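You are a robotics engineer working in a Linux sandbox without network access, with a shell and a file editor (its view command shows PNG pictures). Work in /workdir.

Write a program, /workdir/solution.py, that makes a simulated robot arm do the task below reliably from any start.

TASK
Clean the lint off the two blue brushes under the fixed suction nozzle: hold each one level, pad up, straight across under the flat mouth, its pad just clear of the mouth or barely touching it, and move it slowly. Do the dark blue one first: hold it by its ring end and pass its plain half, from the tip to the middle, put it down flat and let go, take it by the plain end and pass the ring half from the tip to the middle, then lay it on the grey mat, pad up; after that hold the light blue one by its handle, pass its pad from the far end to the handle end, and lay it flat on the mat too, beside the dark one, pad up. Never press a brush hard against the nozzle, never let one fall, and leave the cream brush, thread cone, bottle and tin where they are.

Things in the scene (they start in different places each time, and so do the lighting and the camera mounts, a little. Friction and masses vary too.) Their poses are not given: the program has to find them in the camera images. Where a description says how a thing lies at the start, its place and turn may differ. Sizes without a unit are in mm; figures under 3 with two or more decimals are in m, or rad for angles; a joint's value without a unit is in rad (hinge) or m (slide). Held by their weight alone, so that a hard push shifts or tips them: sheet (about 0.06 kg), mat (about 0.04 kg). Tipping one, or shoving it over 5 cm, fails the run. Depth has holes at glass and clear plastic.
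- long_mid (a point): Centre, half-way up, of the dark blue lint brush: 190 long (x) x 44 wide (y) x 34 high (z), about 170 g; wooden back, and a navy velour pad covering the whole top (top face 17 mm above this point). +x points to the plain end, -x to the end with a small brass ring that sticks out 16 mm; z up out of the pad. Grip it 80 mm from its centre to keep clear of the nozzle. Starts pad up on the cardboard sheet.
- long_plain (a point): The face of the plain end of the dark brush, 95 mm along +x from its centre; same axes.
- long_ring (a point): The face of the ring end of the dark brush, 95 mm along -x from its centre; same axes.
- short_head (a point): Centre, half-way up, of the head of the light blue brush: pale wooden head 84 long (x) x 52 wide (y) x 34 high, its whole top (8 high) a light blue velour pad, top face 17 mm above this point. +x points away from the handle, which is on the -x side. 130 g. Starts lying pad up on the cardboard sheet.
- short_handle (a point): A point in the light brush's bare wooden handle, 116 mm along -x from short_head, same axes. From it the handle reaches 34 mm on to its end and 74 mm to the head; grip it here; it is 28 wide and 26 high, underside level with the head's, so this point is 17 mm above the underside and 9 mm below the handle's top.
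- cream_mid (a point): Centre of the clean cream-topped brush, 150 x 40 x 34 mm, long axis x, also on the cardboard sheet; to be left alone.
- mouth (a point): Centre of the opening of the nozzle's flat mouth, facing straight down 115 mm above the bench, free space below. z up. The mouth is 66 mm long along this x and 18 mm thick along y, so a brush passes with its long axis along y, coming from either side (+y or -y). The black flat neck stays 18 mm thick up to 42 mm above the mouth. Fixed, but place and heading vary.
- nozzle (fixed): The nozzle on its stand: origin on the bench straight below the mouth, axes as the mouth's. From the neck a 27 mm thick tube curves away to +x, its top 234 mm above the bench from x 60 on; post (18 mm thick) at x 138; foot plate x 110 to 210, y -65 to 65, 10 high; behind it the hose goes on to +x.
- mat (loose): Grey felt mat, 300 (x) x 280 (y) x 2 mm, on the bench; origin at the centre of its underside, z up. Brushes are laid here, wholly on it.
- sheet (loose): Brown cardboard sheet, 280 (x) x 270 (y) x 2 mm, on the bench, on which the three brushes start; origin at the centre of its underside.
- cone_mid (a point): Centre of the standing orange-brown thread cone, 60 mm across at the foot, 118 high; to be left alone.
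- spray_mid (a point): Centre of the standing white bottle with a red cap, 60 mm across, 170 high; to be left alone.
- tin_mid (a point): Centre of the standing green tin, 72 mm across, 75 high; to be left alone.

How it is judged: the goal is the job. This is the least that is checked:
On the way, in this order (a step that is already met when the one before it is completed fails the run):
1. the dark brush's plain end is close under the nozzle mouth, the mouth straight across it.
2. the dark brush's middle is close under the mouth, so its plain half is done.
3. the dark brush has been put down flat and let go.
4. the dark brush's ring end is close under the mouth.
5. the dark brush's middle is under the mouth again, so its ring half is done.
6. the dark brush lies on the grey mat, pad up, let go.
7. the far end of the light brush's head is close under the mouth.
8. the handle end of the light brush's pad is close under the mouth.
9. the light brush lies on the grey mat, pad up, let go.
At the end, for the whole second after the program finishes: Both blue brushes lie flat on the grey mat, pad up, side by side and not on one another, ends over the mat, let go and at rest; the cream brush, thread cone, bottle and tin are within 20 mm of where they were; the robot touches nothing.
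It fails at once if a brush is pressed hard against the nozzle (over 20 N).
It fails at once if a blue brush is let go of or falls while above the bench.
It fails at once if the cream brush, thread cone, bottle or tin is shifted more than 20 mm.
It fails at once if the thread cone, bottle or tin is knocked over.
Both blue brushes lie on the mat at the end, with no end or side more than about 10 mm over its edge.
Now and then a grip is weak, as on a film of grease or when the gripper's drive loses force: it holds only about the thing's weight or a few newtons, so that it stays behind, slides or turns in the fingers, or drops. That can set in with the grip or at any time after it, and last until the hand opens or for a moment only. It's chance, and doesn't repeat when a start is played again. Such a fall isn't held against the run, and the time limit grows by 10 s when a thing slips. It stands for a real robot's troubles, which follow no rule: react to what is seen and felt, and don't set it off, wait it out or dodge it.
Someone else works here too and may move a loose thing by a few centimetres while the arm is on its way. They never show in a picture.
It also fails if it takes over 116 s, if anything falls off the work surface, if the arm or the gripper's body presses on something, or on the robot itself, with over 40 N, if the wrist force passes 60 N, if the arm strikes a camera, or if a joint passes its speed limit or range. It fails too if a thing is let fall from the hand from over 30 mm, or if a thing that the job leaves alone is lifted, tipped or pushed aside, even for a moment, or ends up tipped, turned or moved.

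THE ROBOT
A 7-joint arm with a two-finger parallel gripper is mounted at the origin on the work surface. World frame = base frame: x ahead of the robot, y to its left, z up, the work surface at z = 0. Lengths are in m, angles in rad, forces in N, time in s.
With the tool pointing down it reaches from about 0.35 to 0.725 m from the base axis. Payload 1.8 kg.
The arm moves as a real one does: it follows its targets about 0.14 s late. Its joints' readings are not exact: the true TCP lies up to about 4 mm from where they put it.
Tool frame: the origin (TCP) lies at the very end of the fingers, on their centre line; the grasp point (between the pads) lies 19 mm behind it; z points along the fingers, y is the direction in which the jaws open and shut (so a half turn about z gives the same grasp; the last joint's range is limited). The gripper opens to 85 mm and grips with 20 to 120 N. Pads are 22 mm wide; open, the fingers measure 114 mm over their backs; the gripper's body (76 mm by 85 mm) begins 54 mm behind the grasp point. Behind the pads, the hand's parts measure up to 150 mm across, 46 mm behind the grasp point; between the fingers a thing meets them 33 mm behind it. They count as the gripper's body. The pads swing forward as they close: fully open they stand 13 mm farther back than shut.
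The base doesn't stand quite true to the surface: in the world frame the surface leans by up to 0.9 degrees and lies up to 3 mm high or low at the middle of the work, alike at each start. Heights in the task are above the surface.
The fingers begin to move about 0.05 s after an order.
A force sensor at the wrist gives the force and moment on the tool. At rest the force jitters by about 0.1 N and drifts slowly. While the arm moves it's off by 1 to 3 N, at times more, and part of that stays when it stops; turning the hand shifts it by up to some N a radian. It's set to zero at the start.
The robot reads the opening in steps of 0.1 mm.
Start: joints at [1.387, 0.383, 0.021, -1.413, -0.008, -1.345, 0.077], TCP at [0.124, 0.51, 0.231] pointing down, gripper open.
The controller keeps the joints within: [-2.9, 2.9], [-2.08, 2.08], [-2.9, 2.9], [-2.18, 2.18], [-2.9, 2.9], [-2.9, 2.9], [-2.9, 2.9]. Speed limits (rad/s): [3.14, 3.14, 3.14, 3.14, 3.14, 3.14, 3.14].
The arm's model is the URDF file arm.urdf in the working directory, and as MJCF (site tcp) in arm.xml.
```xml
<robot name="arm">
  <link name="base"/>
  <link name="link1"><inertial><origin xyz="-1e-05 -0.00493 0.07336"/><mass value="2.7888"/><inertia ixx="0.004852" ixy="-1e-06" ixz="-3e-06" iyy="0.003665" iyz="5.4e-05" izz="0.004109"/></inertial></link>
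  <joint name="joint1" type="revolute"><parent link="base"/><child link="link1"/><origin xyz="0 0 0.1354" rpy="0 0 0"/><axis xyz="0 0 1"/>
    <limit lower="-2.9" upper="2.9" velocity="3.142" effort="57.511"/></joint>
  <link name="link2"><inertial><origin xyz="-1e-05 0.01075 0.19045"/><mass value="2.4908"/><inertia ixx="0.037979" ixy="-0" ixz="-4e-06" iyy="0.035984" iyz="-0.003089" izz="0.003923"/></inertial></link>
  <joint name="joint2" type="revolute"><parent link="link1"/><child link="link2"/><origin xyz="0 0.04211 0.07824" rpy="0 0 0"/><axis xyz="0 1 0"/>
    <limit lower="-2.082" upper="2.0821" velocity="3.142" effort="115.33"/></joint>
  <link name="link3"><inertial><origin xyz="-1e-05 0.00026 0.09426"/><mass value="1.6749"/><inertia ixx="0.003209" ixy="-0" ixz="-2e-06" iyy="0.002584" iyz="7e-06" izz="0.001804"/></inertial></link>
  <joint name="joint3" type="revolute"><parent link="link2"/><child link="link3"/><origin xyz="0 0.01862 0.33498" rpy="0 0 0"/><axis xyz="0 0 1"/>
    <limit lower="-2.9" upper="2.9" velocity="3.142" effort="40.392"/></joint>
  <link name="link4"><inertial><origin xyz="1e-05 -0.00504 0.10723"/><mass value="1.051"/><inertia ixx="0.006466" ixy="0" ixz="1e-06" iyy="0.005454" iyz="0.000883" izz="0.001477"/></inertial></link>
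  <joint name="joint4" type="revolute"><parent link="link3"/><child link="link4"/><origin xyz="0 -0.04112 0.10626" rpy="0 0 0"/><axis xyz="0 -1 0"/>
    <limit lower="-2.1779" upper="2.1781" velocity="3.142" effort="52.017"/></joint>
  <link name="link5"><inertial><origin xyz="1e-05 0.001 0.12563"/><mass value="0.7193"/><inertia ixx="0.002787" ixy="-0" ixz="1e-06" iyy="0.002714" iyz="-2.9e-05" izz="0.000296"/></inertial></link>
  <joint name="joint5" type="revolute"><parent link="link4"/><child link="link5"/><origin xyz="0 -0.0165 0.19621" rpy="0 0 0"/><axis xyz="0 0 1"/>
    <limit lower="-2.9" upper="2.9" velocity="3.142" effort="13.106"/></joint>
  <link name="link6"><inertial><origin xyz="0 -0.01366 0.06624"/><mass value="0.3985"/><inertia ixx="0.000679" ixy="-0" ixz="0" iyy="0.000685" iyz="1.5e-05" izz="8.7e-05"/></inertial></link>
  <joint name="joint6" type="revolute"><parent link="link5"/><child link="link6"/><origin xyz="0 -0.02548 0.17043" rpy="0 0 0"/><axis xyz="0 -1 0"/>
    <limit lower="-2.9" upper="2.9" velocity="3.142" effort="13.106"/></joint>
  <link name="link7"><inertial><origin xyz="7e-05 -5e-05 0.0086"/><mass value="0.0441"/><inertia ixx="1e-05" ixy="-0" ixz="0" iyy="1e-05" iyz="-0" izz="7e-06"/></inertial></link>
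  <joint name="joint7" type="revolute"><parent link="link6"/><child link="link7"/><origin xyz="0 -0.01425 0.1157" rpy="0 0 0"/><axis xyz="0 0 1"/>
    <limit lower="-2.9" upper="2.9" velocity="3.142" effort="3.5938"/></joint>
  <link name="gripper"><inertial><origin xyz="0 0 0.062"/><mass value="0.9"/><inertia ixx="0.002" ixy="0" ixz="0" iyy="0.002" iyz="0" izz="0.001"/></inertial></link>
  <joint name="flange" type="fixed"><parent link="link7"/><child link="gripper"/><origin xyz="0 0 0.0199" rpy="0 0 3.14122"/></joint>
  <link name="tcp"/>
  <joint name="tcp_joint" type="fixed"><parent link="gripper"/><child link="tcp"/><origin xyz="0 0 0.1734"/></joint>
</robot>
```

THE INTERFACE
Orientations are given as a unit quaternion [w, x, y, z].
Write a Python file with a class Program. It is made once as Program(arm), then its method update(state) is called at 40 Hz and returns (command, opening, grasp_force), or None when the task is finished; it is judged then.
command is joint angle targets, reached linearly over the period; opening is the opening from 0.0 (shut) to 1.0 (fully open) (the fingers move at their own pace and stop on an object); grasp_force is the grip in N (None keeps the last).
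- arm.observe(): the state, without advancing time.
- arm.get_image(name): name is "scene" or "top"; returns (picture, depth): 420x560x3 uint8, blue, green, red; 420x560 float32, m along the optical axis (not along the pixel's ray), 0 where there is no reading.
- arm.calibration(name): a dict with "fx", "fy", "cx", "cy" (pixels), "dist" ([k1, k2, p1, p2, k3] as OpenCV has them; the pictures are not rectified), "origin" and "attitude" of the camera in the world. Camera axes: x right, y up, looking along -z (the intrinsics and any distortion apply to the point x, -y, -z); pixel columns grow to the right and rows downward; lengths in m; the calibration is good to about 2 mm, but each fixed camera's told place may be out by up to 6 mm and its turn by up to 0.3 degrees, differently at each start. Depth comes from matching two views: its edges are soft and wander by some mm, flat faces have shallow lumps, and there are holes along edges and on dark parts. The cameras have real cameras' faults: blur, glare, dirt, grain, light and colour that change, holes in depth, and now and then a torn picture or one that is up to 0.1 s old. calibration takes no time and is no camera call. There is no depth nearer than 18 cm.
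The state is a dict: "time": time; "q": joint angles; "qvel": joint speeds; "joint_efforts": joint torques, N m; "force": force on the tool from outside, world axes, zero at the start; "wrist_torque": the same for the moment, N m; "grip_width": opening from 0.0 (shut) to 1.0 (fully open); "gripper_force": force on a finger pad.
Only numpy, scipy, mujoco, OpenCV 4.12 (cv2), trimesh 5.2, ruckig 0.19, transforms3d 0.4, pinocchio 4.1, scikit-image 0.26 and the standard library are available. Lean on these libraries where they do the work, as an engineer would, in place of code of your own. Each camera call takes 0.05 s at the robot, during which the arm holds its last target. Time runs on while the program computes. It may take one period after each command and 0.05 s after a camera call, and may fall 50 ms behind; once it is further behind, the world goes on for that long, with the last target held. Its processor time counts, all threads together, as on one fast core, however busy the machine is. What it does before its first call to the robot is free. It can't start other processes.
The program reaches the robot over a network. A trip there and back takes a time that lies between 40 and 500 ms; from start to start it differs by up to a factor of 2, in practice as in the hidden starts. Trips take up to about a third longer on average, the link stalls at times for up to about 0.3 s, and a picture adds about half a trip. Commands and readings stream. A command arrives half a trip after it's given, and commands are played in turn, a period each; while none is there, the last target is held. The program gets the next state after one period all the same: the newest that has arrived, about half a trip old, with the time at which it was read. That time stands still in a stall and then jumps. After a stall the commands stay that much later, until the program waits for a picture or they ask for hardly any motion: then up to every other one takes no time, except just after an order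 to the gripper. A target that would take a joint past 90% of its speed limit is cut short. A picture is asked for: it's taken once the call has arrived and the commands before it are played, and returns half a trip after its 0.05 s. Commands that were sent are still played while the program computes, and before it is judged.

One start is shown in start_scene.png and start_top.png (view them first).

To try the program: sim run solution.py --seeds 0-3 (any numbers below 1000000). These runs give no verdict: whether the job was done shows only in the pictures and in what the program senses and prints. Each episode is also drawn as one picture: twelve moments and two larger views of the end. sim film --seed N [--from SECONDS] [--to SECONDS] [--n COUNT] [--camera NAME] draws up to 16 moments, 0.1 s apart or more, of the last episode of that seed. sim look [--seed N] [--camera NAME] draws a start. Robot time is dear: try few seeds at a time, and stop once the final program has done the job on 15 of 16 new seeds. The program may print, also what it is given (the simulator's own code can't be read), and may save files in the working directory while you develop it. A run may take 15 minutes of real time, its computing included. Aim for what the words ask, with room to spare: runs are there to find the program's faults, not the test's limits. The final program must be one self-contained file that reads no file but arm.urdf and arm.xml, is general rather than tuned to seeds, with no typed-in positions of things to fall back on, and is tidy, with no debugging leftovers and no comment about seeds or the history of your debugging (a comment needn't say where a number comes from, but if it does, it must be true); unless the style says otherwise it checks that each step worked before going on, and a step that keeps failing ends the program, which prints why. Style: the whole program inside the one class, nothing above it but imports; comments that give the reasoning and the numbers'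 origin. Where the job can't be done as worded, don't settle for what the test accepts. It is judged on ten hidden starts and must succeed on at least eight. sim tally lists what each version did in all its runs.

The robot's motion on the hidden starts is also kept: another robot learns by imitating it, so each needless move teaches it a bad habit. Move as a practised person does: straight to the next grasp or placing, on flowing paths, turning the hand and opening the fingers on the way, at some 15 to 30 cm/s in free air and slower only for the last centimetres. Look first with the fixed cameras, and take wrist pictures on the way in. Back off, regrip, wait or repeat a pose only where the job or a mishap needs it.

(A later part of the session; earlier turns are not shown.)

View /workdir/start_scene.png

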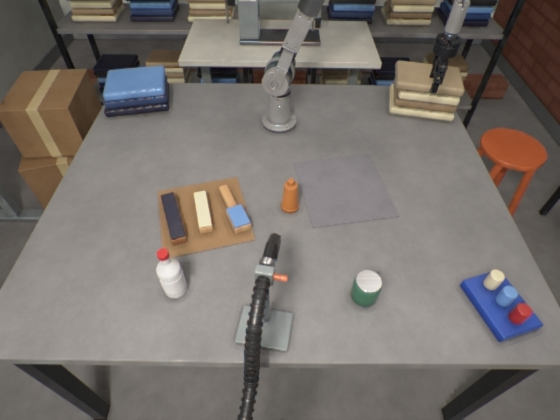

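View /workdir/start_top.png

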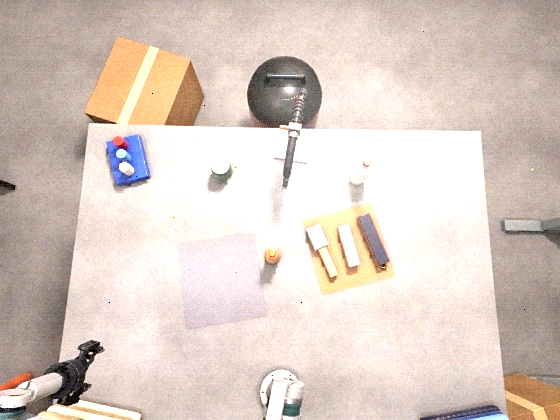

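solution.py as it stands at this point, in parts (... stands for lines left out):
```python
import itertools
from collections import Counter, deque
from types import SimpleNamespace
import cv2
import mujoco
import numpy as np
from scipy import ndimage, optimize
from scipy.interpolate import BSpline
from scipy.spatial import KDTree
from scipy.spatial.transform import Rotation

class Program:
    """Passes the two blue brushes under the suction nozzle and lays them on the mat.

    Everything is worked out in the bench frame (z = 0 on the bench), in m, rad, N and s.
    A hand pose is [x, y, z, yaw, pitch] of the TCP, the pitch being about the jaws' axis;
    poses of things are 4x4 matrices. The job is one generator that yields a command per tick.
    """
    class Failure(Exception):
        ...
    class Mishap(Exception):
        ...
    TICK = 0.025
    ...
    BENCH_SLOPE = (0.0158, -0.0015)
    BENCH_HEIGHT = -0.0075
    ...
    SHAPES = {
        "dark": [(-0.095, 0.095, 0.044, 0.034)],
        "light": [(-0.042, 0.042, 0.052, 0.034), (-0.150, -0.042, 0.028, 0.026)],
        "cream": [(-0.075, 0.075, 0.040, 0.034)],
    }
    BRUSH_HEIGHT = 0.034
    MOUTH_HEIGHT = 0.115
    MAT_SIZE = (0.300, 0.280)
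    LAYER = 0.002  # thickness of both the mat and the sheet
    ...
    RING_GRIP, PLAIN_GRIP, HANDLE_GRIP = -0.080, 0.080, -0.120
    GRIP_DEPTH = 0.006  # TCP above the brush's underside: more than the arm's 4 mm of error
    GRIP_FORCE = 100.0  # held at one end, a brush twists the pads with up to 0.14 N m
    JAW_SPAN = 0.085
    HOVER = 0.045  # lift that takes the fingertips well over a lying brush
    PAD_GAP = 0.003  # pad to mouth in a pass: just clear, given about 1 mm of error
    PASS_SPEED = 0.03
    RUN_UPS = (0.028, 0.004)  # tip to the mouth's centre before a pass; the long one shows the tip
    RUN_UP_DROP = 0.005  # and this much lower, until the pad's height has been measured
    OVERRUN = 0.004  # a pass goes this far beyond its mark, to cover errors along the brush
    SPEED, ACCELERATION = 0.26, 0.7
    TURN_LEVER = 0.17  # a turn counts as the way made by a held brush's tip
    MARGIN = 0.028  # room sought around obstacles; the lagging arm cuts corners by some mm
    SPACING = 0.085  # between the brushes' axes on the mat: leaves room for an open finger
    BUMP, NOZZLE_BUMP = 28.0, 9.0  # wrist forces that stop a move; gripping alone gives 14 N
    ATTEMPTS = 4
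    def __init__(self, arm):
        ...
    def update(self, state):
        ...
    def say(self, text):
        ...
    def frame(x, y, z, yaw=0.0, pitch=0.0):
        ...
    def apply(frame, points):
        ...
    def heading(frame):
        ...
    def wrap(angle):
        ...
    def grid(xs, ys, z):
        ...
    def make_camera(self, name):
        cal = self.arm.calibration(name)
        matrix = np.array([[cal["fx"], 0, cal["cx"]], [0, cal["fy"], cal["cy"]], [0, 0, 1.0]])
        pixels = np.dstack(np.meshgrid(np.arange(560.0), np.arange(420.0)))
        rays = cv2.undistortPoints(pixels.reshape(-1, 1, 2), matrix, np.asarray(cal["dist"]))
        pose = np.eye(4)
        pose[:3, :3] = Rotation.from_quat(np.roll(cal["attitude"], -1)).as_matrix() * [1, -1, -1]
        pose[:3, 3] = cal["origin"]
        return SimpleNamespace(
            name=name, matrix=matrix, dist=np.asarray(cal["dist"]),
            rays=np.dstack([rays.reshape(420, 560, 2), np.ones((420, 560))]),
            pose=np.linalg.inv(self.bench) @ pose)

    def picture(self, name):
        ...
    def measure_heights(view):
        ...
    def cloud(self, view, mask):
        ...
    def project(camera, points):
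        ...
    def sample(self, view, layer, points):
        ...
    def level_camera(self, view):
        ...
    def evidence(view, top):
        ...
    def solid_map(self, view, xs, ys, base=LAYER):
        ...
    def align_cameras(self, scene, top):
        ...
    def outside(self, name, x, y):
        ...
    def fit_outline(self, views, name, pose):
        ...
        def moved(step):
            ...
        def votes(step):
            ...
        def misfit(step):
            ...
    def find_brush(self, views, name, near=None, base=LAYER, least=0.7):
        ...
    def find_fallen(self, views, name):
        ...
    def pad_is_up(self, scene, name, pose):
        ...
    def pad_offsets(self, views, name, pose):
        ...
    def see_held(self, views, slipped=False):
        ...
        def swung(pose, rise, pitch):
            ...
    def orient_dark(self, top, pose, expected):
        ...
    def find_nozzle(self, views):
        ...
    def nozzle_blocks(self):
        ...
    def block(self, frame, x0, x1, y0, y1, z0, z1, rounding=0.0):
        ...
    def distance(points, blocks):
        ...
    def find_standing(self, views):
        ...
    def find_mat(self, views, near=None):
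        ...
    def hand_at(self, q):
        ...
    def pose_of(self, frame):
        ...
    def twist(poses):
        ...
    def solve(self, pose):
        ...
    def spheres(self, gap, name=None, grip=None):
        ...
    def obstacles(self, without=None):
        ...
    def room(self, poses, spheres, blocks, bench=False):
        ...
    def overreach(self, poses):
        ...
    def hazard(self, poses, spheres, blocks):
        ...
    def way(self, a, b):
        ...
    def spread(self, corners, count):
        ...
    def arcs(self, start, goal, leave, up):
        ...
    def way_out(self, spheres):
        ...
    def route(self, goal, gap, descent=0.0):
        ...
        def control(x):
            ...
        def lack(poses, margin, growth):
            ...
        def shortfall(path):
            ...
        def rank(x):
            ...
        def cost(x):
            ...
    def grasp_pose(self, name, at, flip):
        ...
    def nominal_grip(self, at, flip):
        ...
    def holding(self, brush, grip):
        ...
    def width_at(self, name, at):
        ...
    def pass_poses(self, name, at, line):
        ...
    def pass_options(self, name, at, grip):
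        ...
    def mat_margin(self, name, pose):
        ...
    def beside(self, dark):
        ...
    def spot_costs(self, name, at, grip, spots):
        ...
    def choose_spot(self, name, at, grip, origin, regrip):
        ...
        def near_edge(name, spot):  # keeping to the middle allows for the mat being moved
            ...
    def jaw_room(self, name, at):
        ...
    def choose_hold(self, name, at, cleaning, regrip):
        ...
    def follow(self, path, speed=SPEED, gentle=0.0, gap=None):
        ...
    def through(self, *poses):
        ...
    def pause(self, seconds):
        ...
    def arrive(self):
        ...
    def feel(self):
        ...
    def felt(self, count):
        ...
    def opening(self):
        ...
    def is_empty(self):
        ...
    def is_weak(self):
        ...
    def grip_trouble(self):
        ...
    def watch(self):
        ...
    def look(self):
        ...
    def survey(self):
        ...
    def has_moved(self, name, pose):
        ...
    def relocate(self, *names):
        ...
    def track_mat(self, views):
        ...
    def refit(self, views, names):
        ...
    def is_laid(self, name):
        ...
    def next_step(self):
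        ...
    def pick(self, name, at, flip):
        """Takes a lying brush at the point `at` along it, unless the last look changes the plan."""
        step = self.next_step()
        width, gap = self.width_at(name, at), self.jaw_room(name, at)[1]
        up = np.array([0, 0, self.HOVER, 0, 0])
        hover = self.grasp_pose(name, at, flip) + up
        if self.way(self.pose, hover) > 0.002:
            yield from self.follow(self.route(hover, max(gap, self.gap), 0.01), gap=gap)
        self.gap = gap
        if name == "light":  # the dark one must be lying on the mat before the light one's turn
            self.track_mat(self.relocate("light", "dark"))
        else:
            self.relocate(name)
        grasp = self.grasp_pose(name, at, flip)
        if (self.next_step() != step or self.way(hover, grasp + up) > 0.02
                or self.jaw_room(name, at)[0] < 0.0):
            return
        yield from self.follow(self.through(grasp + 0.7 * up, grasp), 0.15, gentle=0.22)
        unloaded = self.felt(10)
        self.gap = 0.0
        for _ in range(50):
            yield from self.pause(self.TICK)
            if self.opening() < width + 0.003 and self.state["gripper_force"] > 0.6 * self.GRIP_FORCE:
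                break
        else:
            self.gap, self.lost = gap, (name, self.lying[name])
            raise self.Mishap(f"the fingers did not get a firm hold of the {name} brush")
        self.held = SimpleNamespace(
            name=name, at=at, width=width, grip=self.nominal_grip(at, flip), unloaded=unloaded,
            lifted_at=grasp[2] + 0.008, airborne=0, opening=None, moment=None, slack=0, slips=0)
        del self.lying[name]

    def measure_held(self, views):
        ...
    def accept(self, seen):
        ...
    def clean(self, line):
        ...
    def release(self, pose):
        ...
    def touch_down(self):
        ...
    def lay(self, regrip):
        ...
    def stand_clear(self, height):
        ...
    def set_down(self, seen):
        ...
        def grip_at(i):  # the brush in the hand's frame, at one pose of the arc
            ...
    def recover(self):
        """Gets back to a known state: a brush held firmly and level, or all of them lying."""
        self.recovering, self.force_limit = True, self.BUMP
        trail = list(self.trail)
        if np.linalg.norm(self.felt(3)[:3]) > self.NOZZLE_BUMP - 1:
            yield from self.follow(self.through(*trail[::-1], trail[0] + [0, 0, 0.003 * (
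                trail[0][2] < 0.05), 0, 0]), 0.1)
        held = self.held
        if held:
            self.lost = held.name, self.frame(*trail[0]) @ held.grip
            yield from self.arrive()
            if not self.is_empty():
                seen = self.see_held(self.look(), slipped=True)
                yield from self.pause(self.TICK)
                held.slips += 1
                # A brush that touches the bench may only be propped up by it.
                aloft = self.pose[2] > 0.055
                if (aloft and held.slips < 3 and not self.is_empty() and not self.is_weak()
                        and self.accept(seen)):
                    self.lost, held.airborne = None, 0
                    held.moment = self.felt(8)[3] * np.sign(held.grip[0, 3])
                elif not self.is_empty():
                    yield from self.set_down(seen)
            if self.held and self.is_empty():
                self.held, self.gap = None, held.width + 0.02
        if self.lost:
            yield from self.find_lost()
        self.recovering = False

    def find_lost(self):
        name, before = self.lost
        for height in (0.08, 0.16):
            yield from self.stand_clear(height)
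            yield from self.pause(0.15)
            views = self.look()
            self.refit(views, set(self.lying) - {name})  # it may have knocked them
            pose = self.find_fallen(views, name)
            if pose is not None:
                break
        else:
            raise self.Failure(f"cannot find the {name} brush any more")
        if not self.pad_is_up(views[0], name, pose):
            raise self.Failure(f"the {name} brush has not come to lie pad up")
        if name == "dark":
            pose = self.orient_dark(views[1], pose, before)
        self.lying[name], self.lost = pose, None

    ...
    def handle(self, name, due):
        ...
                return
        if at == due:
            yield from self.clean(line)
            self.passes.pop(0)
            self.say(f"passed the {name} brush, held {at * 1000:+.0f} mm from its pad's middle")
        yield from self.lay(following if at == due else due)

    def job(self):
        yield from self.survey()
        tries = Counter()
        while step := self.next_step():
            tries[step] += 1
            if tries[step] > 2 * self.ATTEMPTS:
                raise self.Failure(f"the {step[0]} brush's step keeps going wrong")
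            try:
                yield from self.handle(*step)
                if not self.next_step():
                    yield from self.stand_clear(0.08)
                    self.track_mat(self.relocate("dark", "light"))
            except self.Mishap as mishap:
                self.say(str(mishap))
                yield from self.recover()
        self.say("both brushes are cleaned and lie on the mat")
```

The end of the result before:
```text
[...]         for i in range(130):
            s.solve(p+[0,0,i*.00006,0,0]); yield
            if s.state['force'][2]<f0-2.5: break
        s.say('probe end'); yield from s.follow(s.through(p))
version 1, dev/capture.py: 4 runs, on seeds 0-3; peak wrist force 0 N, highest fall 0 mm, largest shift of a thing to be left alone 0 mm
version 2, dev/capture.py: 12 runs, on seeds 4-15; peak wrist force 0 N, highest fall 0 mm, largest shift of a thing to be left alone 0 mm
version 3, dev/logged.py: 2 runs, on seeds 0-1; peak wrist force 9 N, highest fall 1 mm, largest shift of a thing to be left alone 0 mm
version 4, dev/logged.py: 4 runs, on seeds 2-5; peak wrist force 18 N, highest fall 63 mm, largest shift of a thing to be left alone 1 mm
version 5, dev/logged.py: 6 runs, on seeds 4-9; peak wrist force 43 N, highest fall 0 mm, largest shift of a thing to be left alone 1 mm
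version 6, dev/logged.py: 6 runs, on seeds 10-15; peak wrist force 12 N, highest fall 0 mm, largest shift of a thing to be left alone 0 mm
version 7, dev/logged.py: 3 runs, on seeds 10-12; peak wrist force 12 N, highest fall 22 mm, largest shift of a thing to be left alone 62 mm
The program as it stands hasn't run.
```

```bash
cd /workdir; python - <<'P'
import re
p='dev/job.py'; s=open(p).read()
old=s[s.index("    def job(self):"):]
new='''    def job(self):
        """Does whichever step is next, until a last look shows that none is left."""
        yield from self.survey()
        tries = Counter()
        while True:
            step = self.next_step()
            tries[step] += 1
            if tries[step] > 2 * self.ATTEMPTS:
                raise self.Failure(f"handling the {step[0]} brush keeps going wrong" if step
                                   else "cannot confirm that both brushes lie on the mat")
            try:
                if step:
                    yield from self.handle(*step)
                    continue
                yield from self.stand_clear(0.08)
                self.track_mat(self.relocate("dark", "light"))
                if not self.next_step():
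                    break
            except self.Mishap as mishap:
                self.say(str(mishap))
                yield from self.recover()
        self.say("both brushes are cleaned and lie on the mat")
'''
s=s.replace(old,new)
s=s.replace('''            yield from self.follow(self.through(*trail[::-1], trail[0] + [0, 0, 0.003 * (
                trail[0][2] < 0.05), 0, 0]), 0.1)
''','''            # Back off the way it came; near the bench also a little up, to take the load off.
            relief = [0, 0, 0.003 if trail[0][2] < 0.05 else 0, 0, 0]
            yield from self.follow(self.through(*trail[::-1], trail[0] + relief), 0.1)
''')
s=s.replace('''            if self.opening() < width + 0.003 and self.state["gripper_force"] > 0.6 * self.GRIP_FORCE:
''','''            firm = self.state["gripper_force"] > 0.6 * self.GRIP_FORCE
            if firm and self.opening() < width + 0.003:
''')
s=s.replace('''    def find_lost(self):
''','''    def find_lost(self):
        """Seeks a brush that is not where it should be, lifting the hand out of the view."""
''')
open(p,'w').write(s)
p='dev/vision.py'; s=open(p).read()
s=s.replace('name=name, matrix=matrix, dist','matrix=matrix, dist')
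open(p,'w').write(s)
P
grep -n "camera.name" dev/*.py
cat > dev/final.sh <<'E'
cd /workdir; cat dev/head.py dev/init.py dev/vision.py dev/motion.py dev/job.py | grep -v '#DBG' | grep -v 'self\.fit = ' | cat -s | sed 's/^class Program:/\nclass Program:/' > solution.py
python - <<'P'
s=open('/workdir/solution.py').read().rstrip()+'\n'; open('/workdir/solution.py','w').write(s); compile(s,'s','exec')
P
grep -n -i -e DBG -e 'self\.fit\b' -e probe -e seed solution.py; awk 'length>100' solution.py; wc -l solution.py
E
sh dev/final.sh; python -m pyflakes solution.py 2>&1 | head; sim run solution.py --seeds 100-103
```

```text
dev/init.py:30:        self.cameras = {name: self.make_camera(name) for name in ("scene", "top")}
dev/logged.py:77:        self.cameras = {name: self.make_camera(name) for name in ("scene", "top")}
350:        Returns the x of the points probed and the offsets. They keep 10 mm inside the pad,
1446 solution.py
seed 100: ran (53.34 s, 1.01 s of it while the program computed)
  peaks (forces smoothed over 0.04 s; joint_speed as a share of its limit): {'wrist_N': 9.19, 'joint_speed': 0.45}
  printed:
      13.1 s  passed the dark brush, held -80 mm from its pad's middle
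      29.5 s  passed the dark brush, held +80 mm from its pad's middle
      46.7 s  passed the light brush, held -120 mm from its pad's middle
      51.6 s  both brushes are cleaned and lie on the mat
seed 101: ran (60.78 s, 1.12 s of it while the program computed)
  peaks (forces smoothed over 0.04 s; joint_speed as a share of its limit): {'wrist_N': 11.46, 'joint_speed': 0.45}
  printed:
       7.7 s  the dark brush has shifted in the fingers
      16.8 s  passed the dark brush, held -80 mm from its pad's middle
      35.0 s  passed the dark brush, held +80 mm from its pad's middle
      54.2 s  passed the light brush, held -120 mm from its pad's middle
      58.9 s  both brushes are cleaned and lie on the mat
seed 102: ran (48.39 s, 0.95 s of it while the program computed)
  peaks (forces smoothed over 0.04 s; joint_speed as a share of its limit): {'wrist_N': 7.8, 'joint_speed': 0.35}; upsets: ['mat was moved 26 mm at 12.4 s']
  printed:
      13.5 s  passed the dark brush, held -80 mm from its pad's middle
      27.5 s  passed the dark brush, held +80 mm from its pad's middle
      42.4 s  passed the light brush, held -120 mm from its pad's middle
      46.7 s  both brushes are cleaned and lie on the mat
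seed 103: ran (57.47 s, 1.18 s of it while the program computed)
  peaks (forces smoothed over 0.04 s; joint_speed as a share of its limit): {'wrist_N': 10.1, 'joint_speed': 0.5}; upsets: ['mat was moved 18 mm at 18.9 s']
  printed:
      15.3 s  passed the dark brush, held -80 mm from its pad's middle
      32.7 s  passed the dark brush, held +80 mm from its pad's middle
      48.9 s  passed the light brush, held -120 mm from its pad's middle
      55.6 s  both brushes are cleaned and lie on the mat
seed 100 drawn, picture: /workdir/pics/film_41_100.png
seed 101 drawn, picture: /workdir/pics/film_41_101.png
seed 102 drawn, picture: /workdir/pics/film_41_102.png
seed 103 drawn, picture: /workdir/pics/film_41_103.png
4 run
```

View /workdir/pics/film_41_101.png

View /workdir/pics/film_41_103.png

View /workdir/pics/film_41_100.png

View /workdir/pics/film_41_102.png

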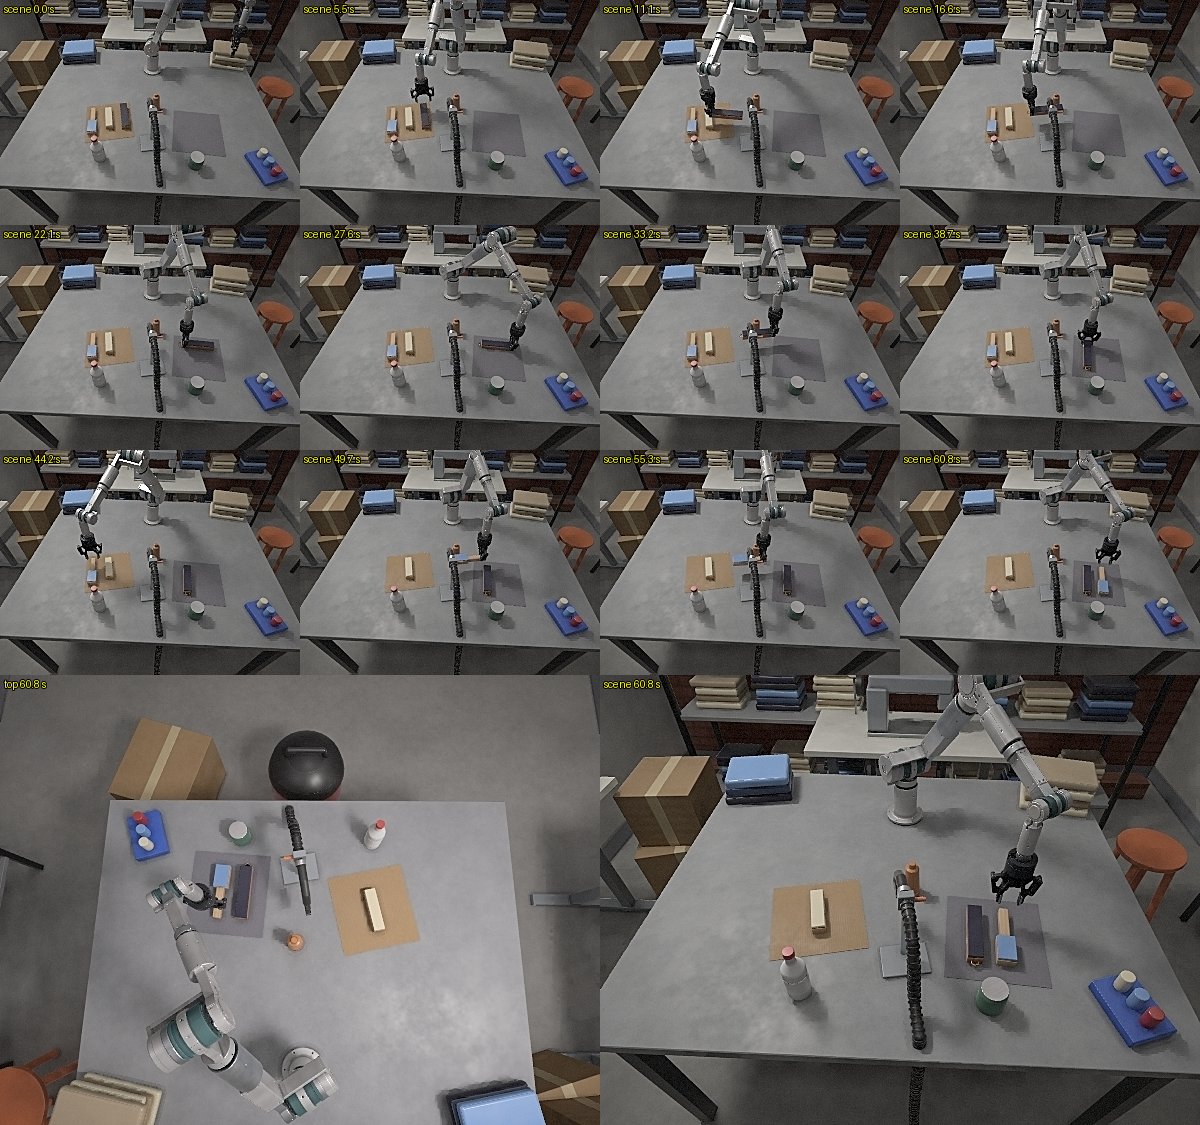

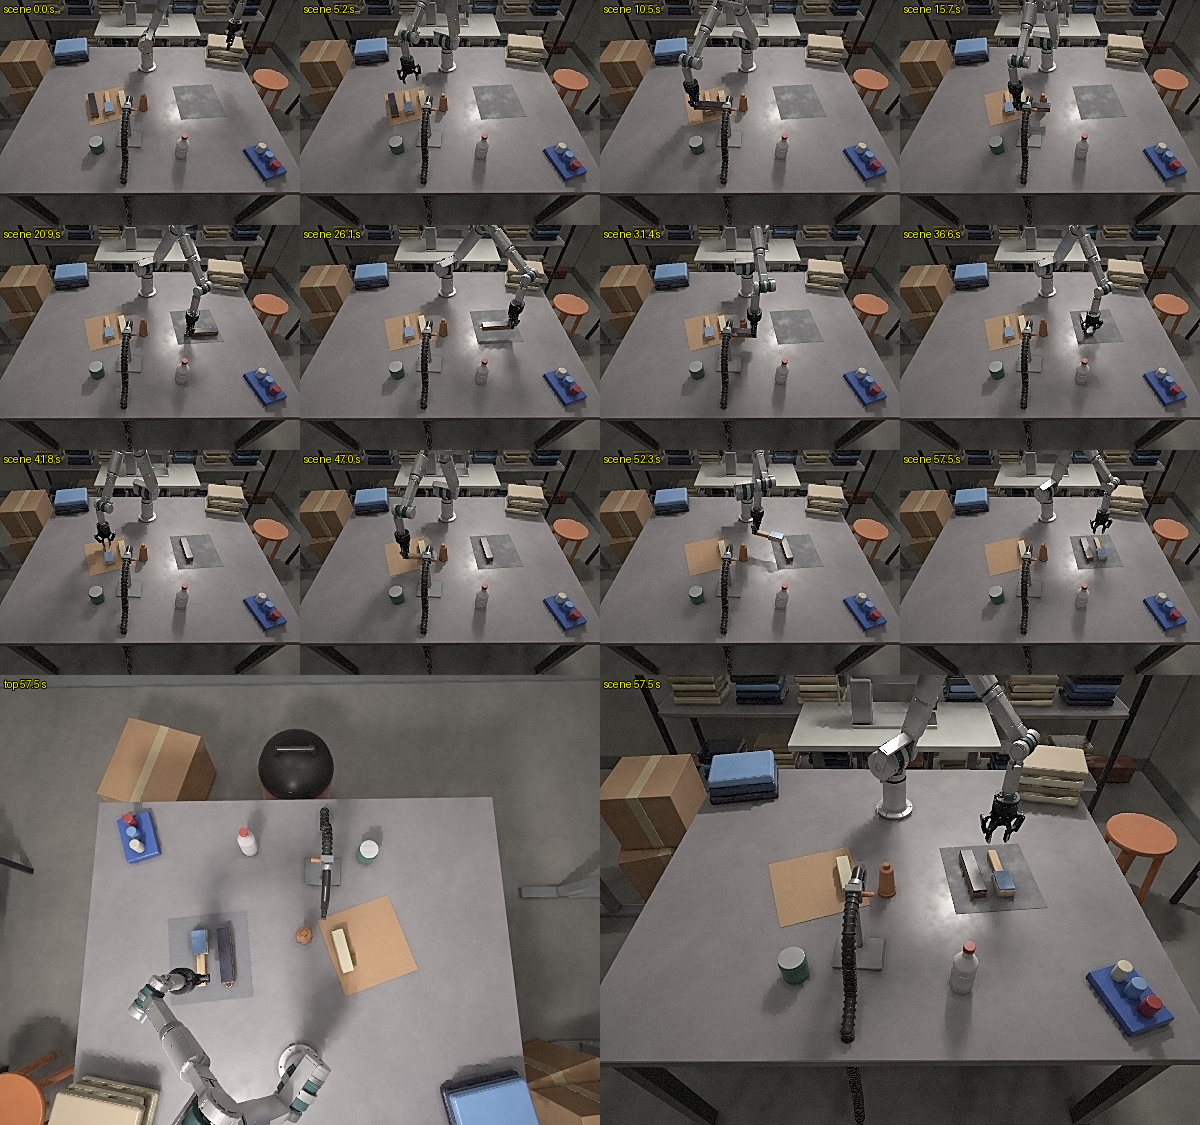

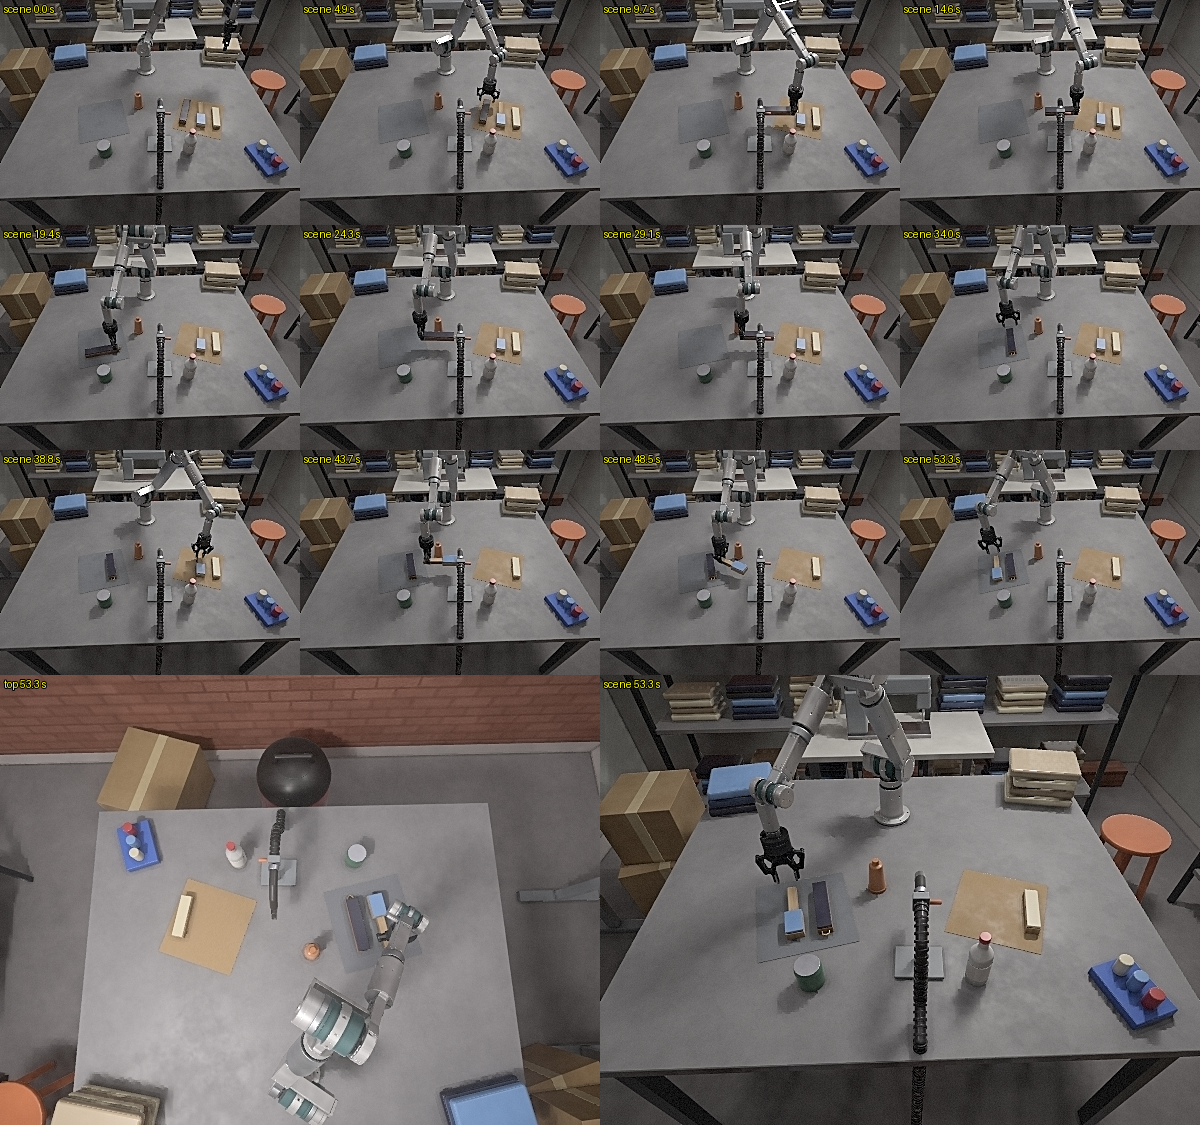

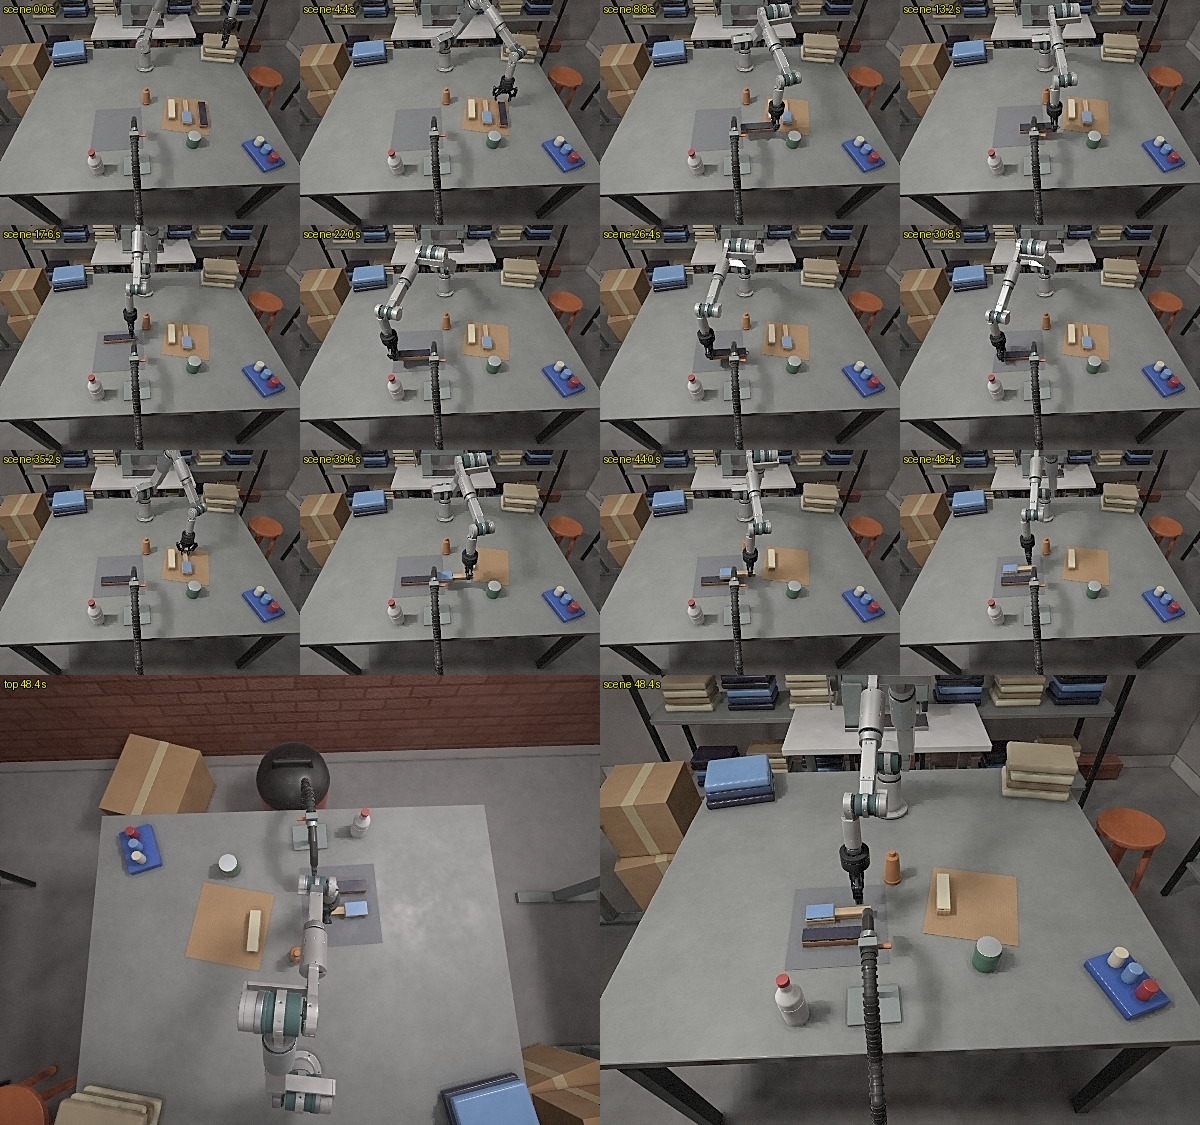

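```bash
cd /workdir; sim run solution.py --seeds 104-109; sim tally | tail -2
```

```text
seed 104: ran (61.53 s, 1.06 s of it while the program computed)
  peaks (forces smoothed over 0.04 s; joint_speed as a share of its limit): {'wrist_N': 10.52, 'joint_speed': 0.54}
  printed:
      13.2 s  passed the dark brush, held -80 mm from its pad's middle
      28.4 s  the dark brush sank during its pass
      37.0 s  passed the dark brush, held +80 mm from its pad's middle
      53.8 s  passed the light brush, held -120 mm from its pad's middle
      59.8 s  both brushes are cleaned and lie on the mat
seed 105: ran (16.9 s, 1.12 s of it while the program computed)
  peaks (forces smoothed over 0.04 s; joint_speed as a share of its limit): {'wrist_N': 8.67, 'joint_speed': 0.27}
  printed:
      14.2 s  passed the dark brush, held -80 mm from its pad's middle
    Giving up: no clear path for the hand
seed 106: ran (53.78 s, 1.29 s of it while the program computed)
  peaks (forces smoothed over 0.04 s; joint_speed as a share of its limit): {'wrist_N': 8.93, 'joint_speed': 0.47}
  printed:
      14.7 s  passed the dark brush, held -80 mm from its pad's middle
      30.4 s  passed the dark brush, held +80 mm from its pad's middle
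      45.6 s  passed the light brush, held -120 mm from its pad's middle
      51.9 s  both brushes are cleaned and lie on the mat
seed 107: ran (63.26 s, 1.14 s of it while the program computed)
  peaks (forces smoothed over 0.04 s; joint_speed as a share of its limit): {'wrist_N': 9.18, 'joint_speed': 0.58}
  printed:
      12.9 s  passed the dark brush, held -80 mm from its pad's middle
      24.1 s  the dark brush has shifted in the fingers
      31.0 s  passed the dark brush, held +80 mm from its pad's middle
      41.4 s  the light brush is held too weakly
      54.8 s  passed the light brush, held -120 mm from its pad's middle
      61.6 s  both brushes are cleaned and lie on the mat
seed 108: ran (50.8 s, 0.94 s of it while the program computed)
  peaks (forces smoothed over 0.04 s; joint_speed as a share of its limit): {'wrist_N': 8.28, 'joint_speed': 0.51}; upsets: ['mat was moved 27 mm at 15.5 s']
  printed:
      13.3 s  passed the dark brush, held -80 mm from its pad's middle
      27.8 s  passed the dark brush, held +80 mm from its pad's middle
      43.3 s  passed the light brush, held -120 mm from its pad's middle
      49.1 s  both brushes are cleaned and lie on the mat
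seed 109: ran (59.68 s, 1.18 s of it while the program computed)
  peaks (forces smoothed over 0.04 s; joint_speed as a share of its limit): {'wrist_N': 7.46, 'joint_speed': 0.54}
  printed:
       8.7 s  the dark brush has shifted in the fingers
      17.9 s  passed the dark brush, held -80 mm from its pad's middle
      34.8 s  passed the dark brush, held +80 mm from its pad's middle
      50.9 s  passed the light brush, held -120 mm from its pad's middle
      57.6 s  both brushes are cleaned and lie on the mat
seed 104 drawn, picture: /workdir/pics/film_47_104.png
seed 105 drawn, picture: /workdir/pics/film_47_105.png
seed 106 drawn, picture: /workdir/pics/film_47_106.png
seed 107 drawn, picture: /workdir/pics/film_47_107.png
seed 108 drawn, picture: /workdir/pics/film_47_108.png
seed 109 drawn, picture: /workdir/pics/film_47_109.png
6 run
version 7, dev/logged.py: 3 runs, on seeds 10-12; peak wrist force 12 N, highest fall 22 mm, largest shift of a thing to be left alone 62 mm
version 8, solution.py as it stands: 10 runs, on seeds 100-109; peak wrist force 12 N, highest fall 1 mm, largest shift of a thing to be left alone 1 mm
```

View /workdir/pics/film_47_105.png

```bash
cd /workdir; cp solution.py dev/v8.py; cat dev/t5.py; cat dev/t12.py; cat dev/capture.py; ls dev logs
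```

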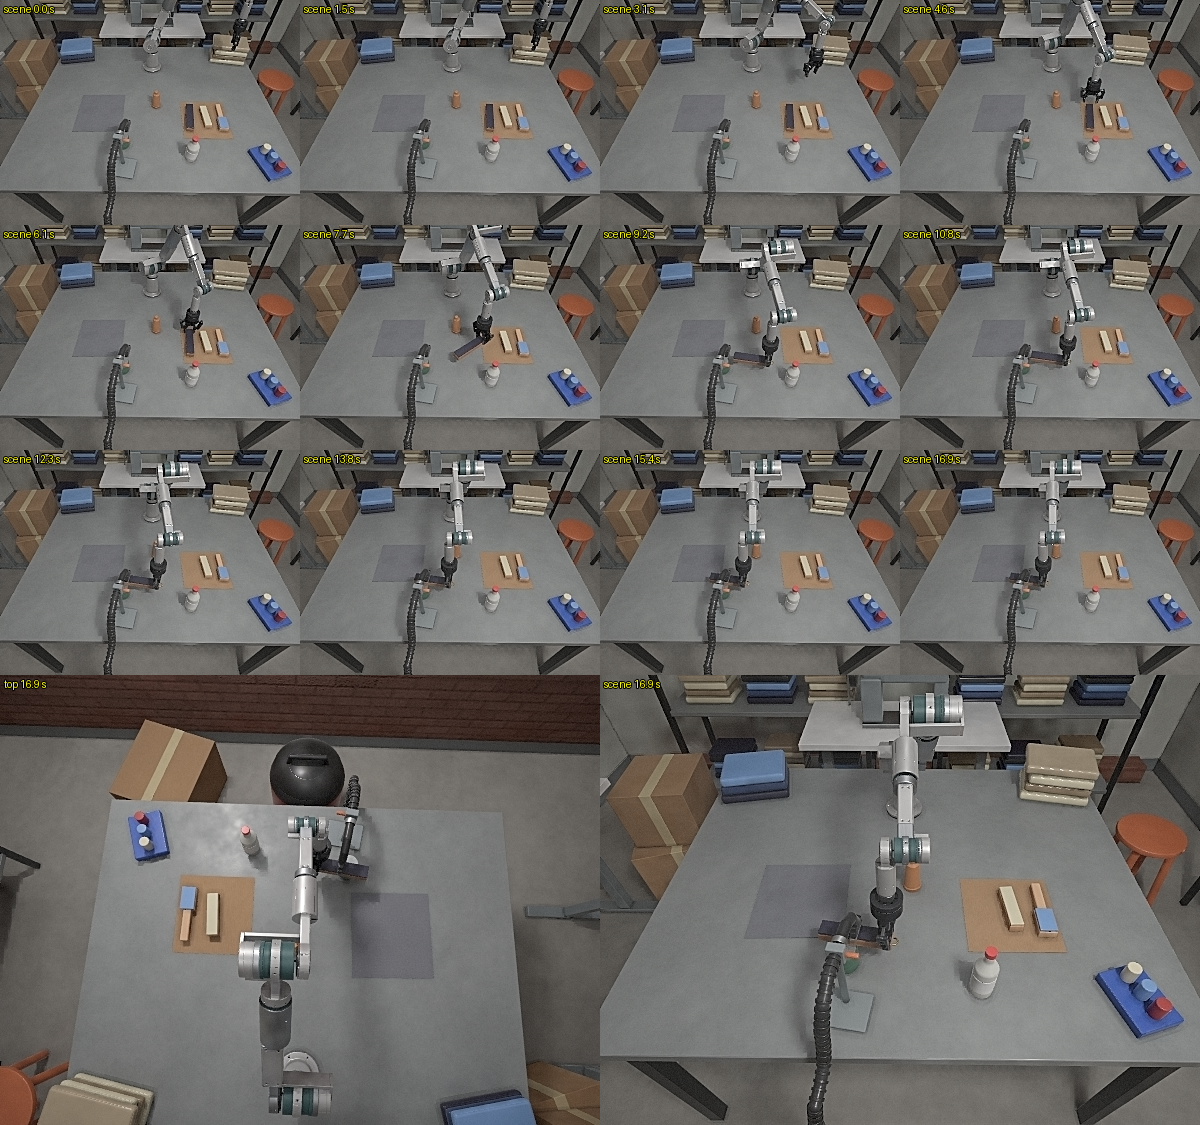

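```text
# kinematic dry run of the planner on recorded starts
import sys,os,time,pickle,numpy as np,cv2
os.chdir('/workdir');sys.path.insert(0,'.');cv2.setNumThreads(1)
from solution import Program
np.set_printoptions(precision=2,suppress=True,linewidth=200)
class Arm:
    def __init__(s,d):s.d=d
    def calibration(s,n):return s.d['cal'][n]
    def get_image(s,n):return s.d[n][0]
class P(Program):
    def relocate(s,*n):pass
    def find_mat(s,v,near=None):return near if near is not None else super().find_mat(v)
    def measure_held(s,v):return s.frame(*s.pose)@s.held.grip,0
    def watch(s):pass
    def say(s,t):
        if 'flip' in t:s.o.append(t)
    def route(s,g,gap,de=0):
        t=time.time();p=super().route(g,gap,de);t=time.time()-t;h=s.held;sp=s.spheres(gap,h.name,h.grip) if h else s.spheres(gap);s.r.append('%.2f/%d/%d/z%d'%(s.way(p[:-1],p[1:]).sum(),t*1e3,s.room(p[30:-30],sp,s.obstacles()).min()*1e3,p[:,2].max()*1e3));return p
T=[]
s=None
for sd in range(16):
    d=pickle.load(open(f'data/s{sd}.pkl','rb'));p=P(Arm(d));p.o=[];p.r=[];st=dict(d['st']);Q=[];X=[];err=0
    while 1:
        c=p.update(st)
        if c is None:break
        Q.append(c[0]);X.append(np.r_[p.pose,p.held is not None]);err=max(err,np.linalg.norm(p.hand_at(c[0])[:3,3]-p.pose[:3]))
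        st.update(q=c[0],qvel=np.zeros(7),time=st['time']+.025,grip_width=c[1] or (.028 if abs(p.pose[2])<.02 and len([x for x in p.o if 'flip' in x])==3 else .044)/.085,gripper_force=0 if c[1] else 100)
    Q=np.array(Q);print(sd,'T %.1f'%st['time'],'err %.1f'%(err*1e3),abs(Q).max(0),'v %.1f a %.1f'%(abs(np.diff(Q,axis=0)).max()*40,np.linalg.norm(np.diff(np.array(X)[:,:3],2,axis=0),axis=1).max()*1600),'\n  ',p.o,'\n  ',*p.r)
    v=p.picture('scene');im=p.sample(v,v.image,p.grid(np.arange(.95,.1,-.0025),np.arange(.6,-.6,-.0025),0.))
    px=lambda P:(int((.6-P[1])/.0025),int((.95-P[0])/.0025))
    for i,x in enumerate(X):
        cv2.circle(im,px(x),1,(0,0,255) if x[5] else (0,160,0),-1)
    for n,b in p.lying.items():
        for a,bb,w,_ in p.SHAPES[n]:cv2.polylines(im,[np.array([px(q) for q in p.apply(b,[[a,-w/2,0],[bb,-w/2,0],[bb,w/2,0],[a,w/2,0]])])],True,(255,0,0))
    cv2.circle(im,px(p.nozzle[:3,3]),4,(255,255,0),-1)
    T.append(im)
cv2.imwrite('/tmp/o.png',np.vstack([np.hstack(T[i*4:i*4+4]) for i in range(4)]))
import sys,os,time,pickle,numpy as np,cv2
os.chdir('/workdir');sys.path.insert(0,'.');cv2.setNumThreads(1)
from solution import Program
D=pickle.load(open('data/s0.pkl','rb'))
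class Arm:
    def calibration(s,n):return D['cal'][n]
class P(Program):
    def relocate(s,*n):pass
    def track_mat(s,v):pass
    def picture(s,n):pass
    def measure_held(s,v):return s.frame(*s.pose)@s.held.grip,0
    def watch(s):pass
    def say(s,t):s.last=t
    def survey(s):
        U=s.rng.uniform
        while 1:
            sd=s.rng.choice([-1,1]);sh=s.frame(U(.43,.57),sd*U(.18,.37),.002,U(-.4,.4));s.mat=s.frame(U(.39,.58),-sd*U(.18,.38),0,U(-.3,.3))
            s.nozzle=s.frame(U(.47,.69),U(-.09,.11),0,U(-.28,.28));o=s.rng.permutation(3)-1
            s.lying={n:sh@s.frame(U(-.02,.02),k*.088+U(-.004,.004),0,U(-.08,.08))@s.frame(.054*(n=='light'),0,0) for n,k in zip(s.SHAPES,o)}
            k=s.rng.choice([-1,1]);C=[(U(.31,.44),U(-.06,.06)),(U(.71,.8),k*U(.1,.42)),(U(.71,.8),-k*U(.1,.42))]
            B=[s.block(s.frame(*c,0),0,0,0,0,0,h+.002,r+.004) for c,r,h in((C[0],.03,.05),(C[0],.024,.118),(C[1],.03,.17),(C[2],.036,.075))]
            N=s.nozzle_blocks();flat=[s.block(sh,-.14,.14,-.135,.135,0,.01),s.block(s.mat,-.15,.15,-.14,.14,0,.01)]
            if s.distance(np.c_[C,np.zeros(3)+.005],flat+N).min()<.04:continue
            foot=s.apply(s.nozzle,[[x,y,.005] for x in(.11,.21) for y in(-.065,0,.065)])
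            if s.distance(foot,flat).min()<.005:continue
            line=s.apply(s.nozzle,[[0,y,.07] for y in np.linspace(-.2,.2,21)])
            if s.distance(line,B).min()<.028:continue
            s.fixed=N+B;return
        yield
    def solve(s,pose):
        super().solve(pose);h=s.held
        s.n+=1
        if s.n%3==0:
            sp=s.spheres(h.width,h.name,h.grip) if h else s.spheres(s.gap or .044)
            s.mn=min(s.mn,s.room([pose],sp,s.fixed[7:]).min());s.err=max(s.err,np.linalg.norm(s.hand_at(s.q)[:3,3]-s.pose[:3]))
            if s.force_limit==s.BUMP and not(h and s.room([pose],sp,s.fixed[:1]).min()<.02 and pose[2]<.09):s.mz=min(s.mz,s.room([pose],sp,s.fixed[:7]).min())
            if h:s.zm=max(s.zm,pose[2])
for sd in range(int(sys.argv[1]),int(sys.argv[2])):
    p=P(Arm());p.rng=np.random.default_rng(sd);p.n=0;p.mn=p.mz=1;p.err=p.zm=0;st=dict(D['st'])
    while 1:
        c=p.update(st)
        if c is None:break
        st.update(q=c[0],time=st['time']+.025,grip_width=c[1] or (.028 if p.next_step()[0]=='light' else .044)/.085,gripper_force=0 if c[1] else 100)
    print(sd,'T %.0f stand %.0f noz %.0f err %.1f zmax %.0f'%(st['time'],p.mn*1e3,p.mz*1e3,p.err*1e3,p.zm*1e3),'' if 'both' in p.last else 'FAIL '+p.last,'<<' if min(p.mn,p.mz)<.008 or p.err>.002 else '')
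import numpy as np, pickle, time, os
class Program:
    def __init__(s, arm):
        s.arm=arm
    def update(s, st):
        d={'cal':{n:s.arm.calibration(n) for n in('scene','top')},'scene':[],'top':[],'st':st}
        for i in range(3):
            for n in('scene','top'):
                d[n].append(s.arm.get_image(n))
        k=len(os.listdir('/workdir/data'))
        f='/workdir/data/c_%d.pkl'%int(abs(d['cal']['top']['origin'][0])*1e7)
        pickle.dump(d,open(f,'wb')); print(f)
        return None
dev:
build.sh
capture.py
final.sh
gap.py
go.sh
head.py
init.py
job.py
logged.py
logtail.py
mom.py
motion.py
plot.py
t1.py
t10.py
t11.py
t12.py
t2.py
t3.py
t4.py
t5.py
t6.py
t7.py
t8.py
t9.py
v1.py
v2.py
v3.py
v8.py
vision.py
w.py

logs:
s0.pkl
s1.pkl
s10.pkl
s11.pkl
s12.pkl
s13.pkl
s14.pkl
s15.pkl
s2.pkl
s3.pkl
s4.pkl
s5.pkl
s6.pkl
s7.pkl
s8.pkl
s9.pkl
```

```bash
cd /workdir; sim run dev/capture.py --seeds 105 | grep c_; mv data/c_*.pkl data/s105.pkl; python - <<'P'
import pickle,cv2,numpy as np,sys
sys.path.insert(0,'.')
from solution import Program
np.set_printoptions(precision=3,suppress=True,linewidth=200)
d=pickle.load(open('data/s105.pkl','rb'))
class Arm:
    def calibration(s,n):return d['cal'][n]
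    def get_image(s,n):return d[n][0]
p=Program(Arm());p.state=d['st'];list(p.survey())
print(p.nozzle,p.heading(p.nozzle));B=np.array(p.fixed[7:]);print(B);print(p.apply(np.linalg.inv(p.nozzle),np.c_[B[:,:2],np.zeros(len(B))]))
a=cv2.resize(d['scene'][0][0][190:370,140:320],None,fx=4,fy=4,interpolation=cv2.INTER_CUBIC);b=cv2.resize(d['top'][0][0][60:240,230:410],None,fx=4,fy=4,interpolation=cv2.INTER_CUBIC)
cv2.imwrite('/tmp/a.png',np.hstack([a,b]))
P
```

View /tmp/a.png

```text
    /workdir/data/c_2910789.pkl
[[ 0.987  0.162  0.     0.675]
 [-0.162  0.987  0.    -0.115]
 [ 0.     0.     1.     0.   ]
 [ 0.     0.     0.     1.   ]] -0.16234514700970137
[[ 0.773  0.196  1.     0.     0.     0.     0.034  0.     0.172]
 [ 0.41   0.027  1.     0.     0.     0.     0.034  0.     0.052]
 [ 0.41   0.027  1.     0.     0.     0.     0.028  0.     0.12 ]
 [ 0.689 -0.151  1.     0.     0.     0.     0.04   0.     0.077]
 [ 0.752  0.56   1.     0.     0.     0.     0.04   0.     0.077]]
[[ 0.046  0.323  0.   ]
 [-0.284  0.098  0.   ]
 [-0.284  0.098  0.   ]
 [ 0.02  -0.033  0.   ]
 [-0.033  0.679  0.   ]]
```

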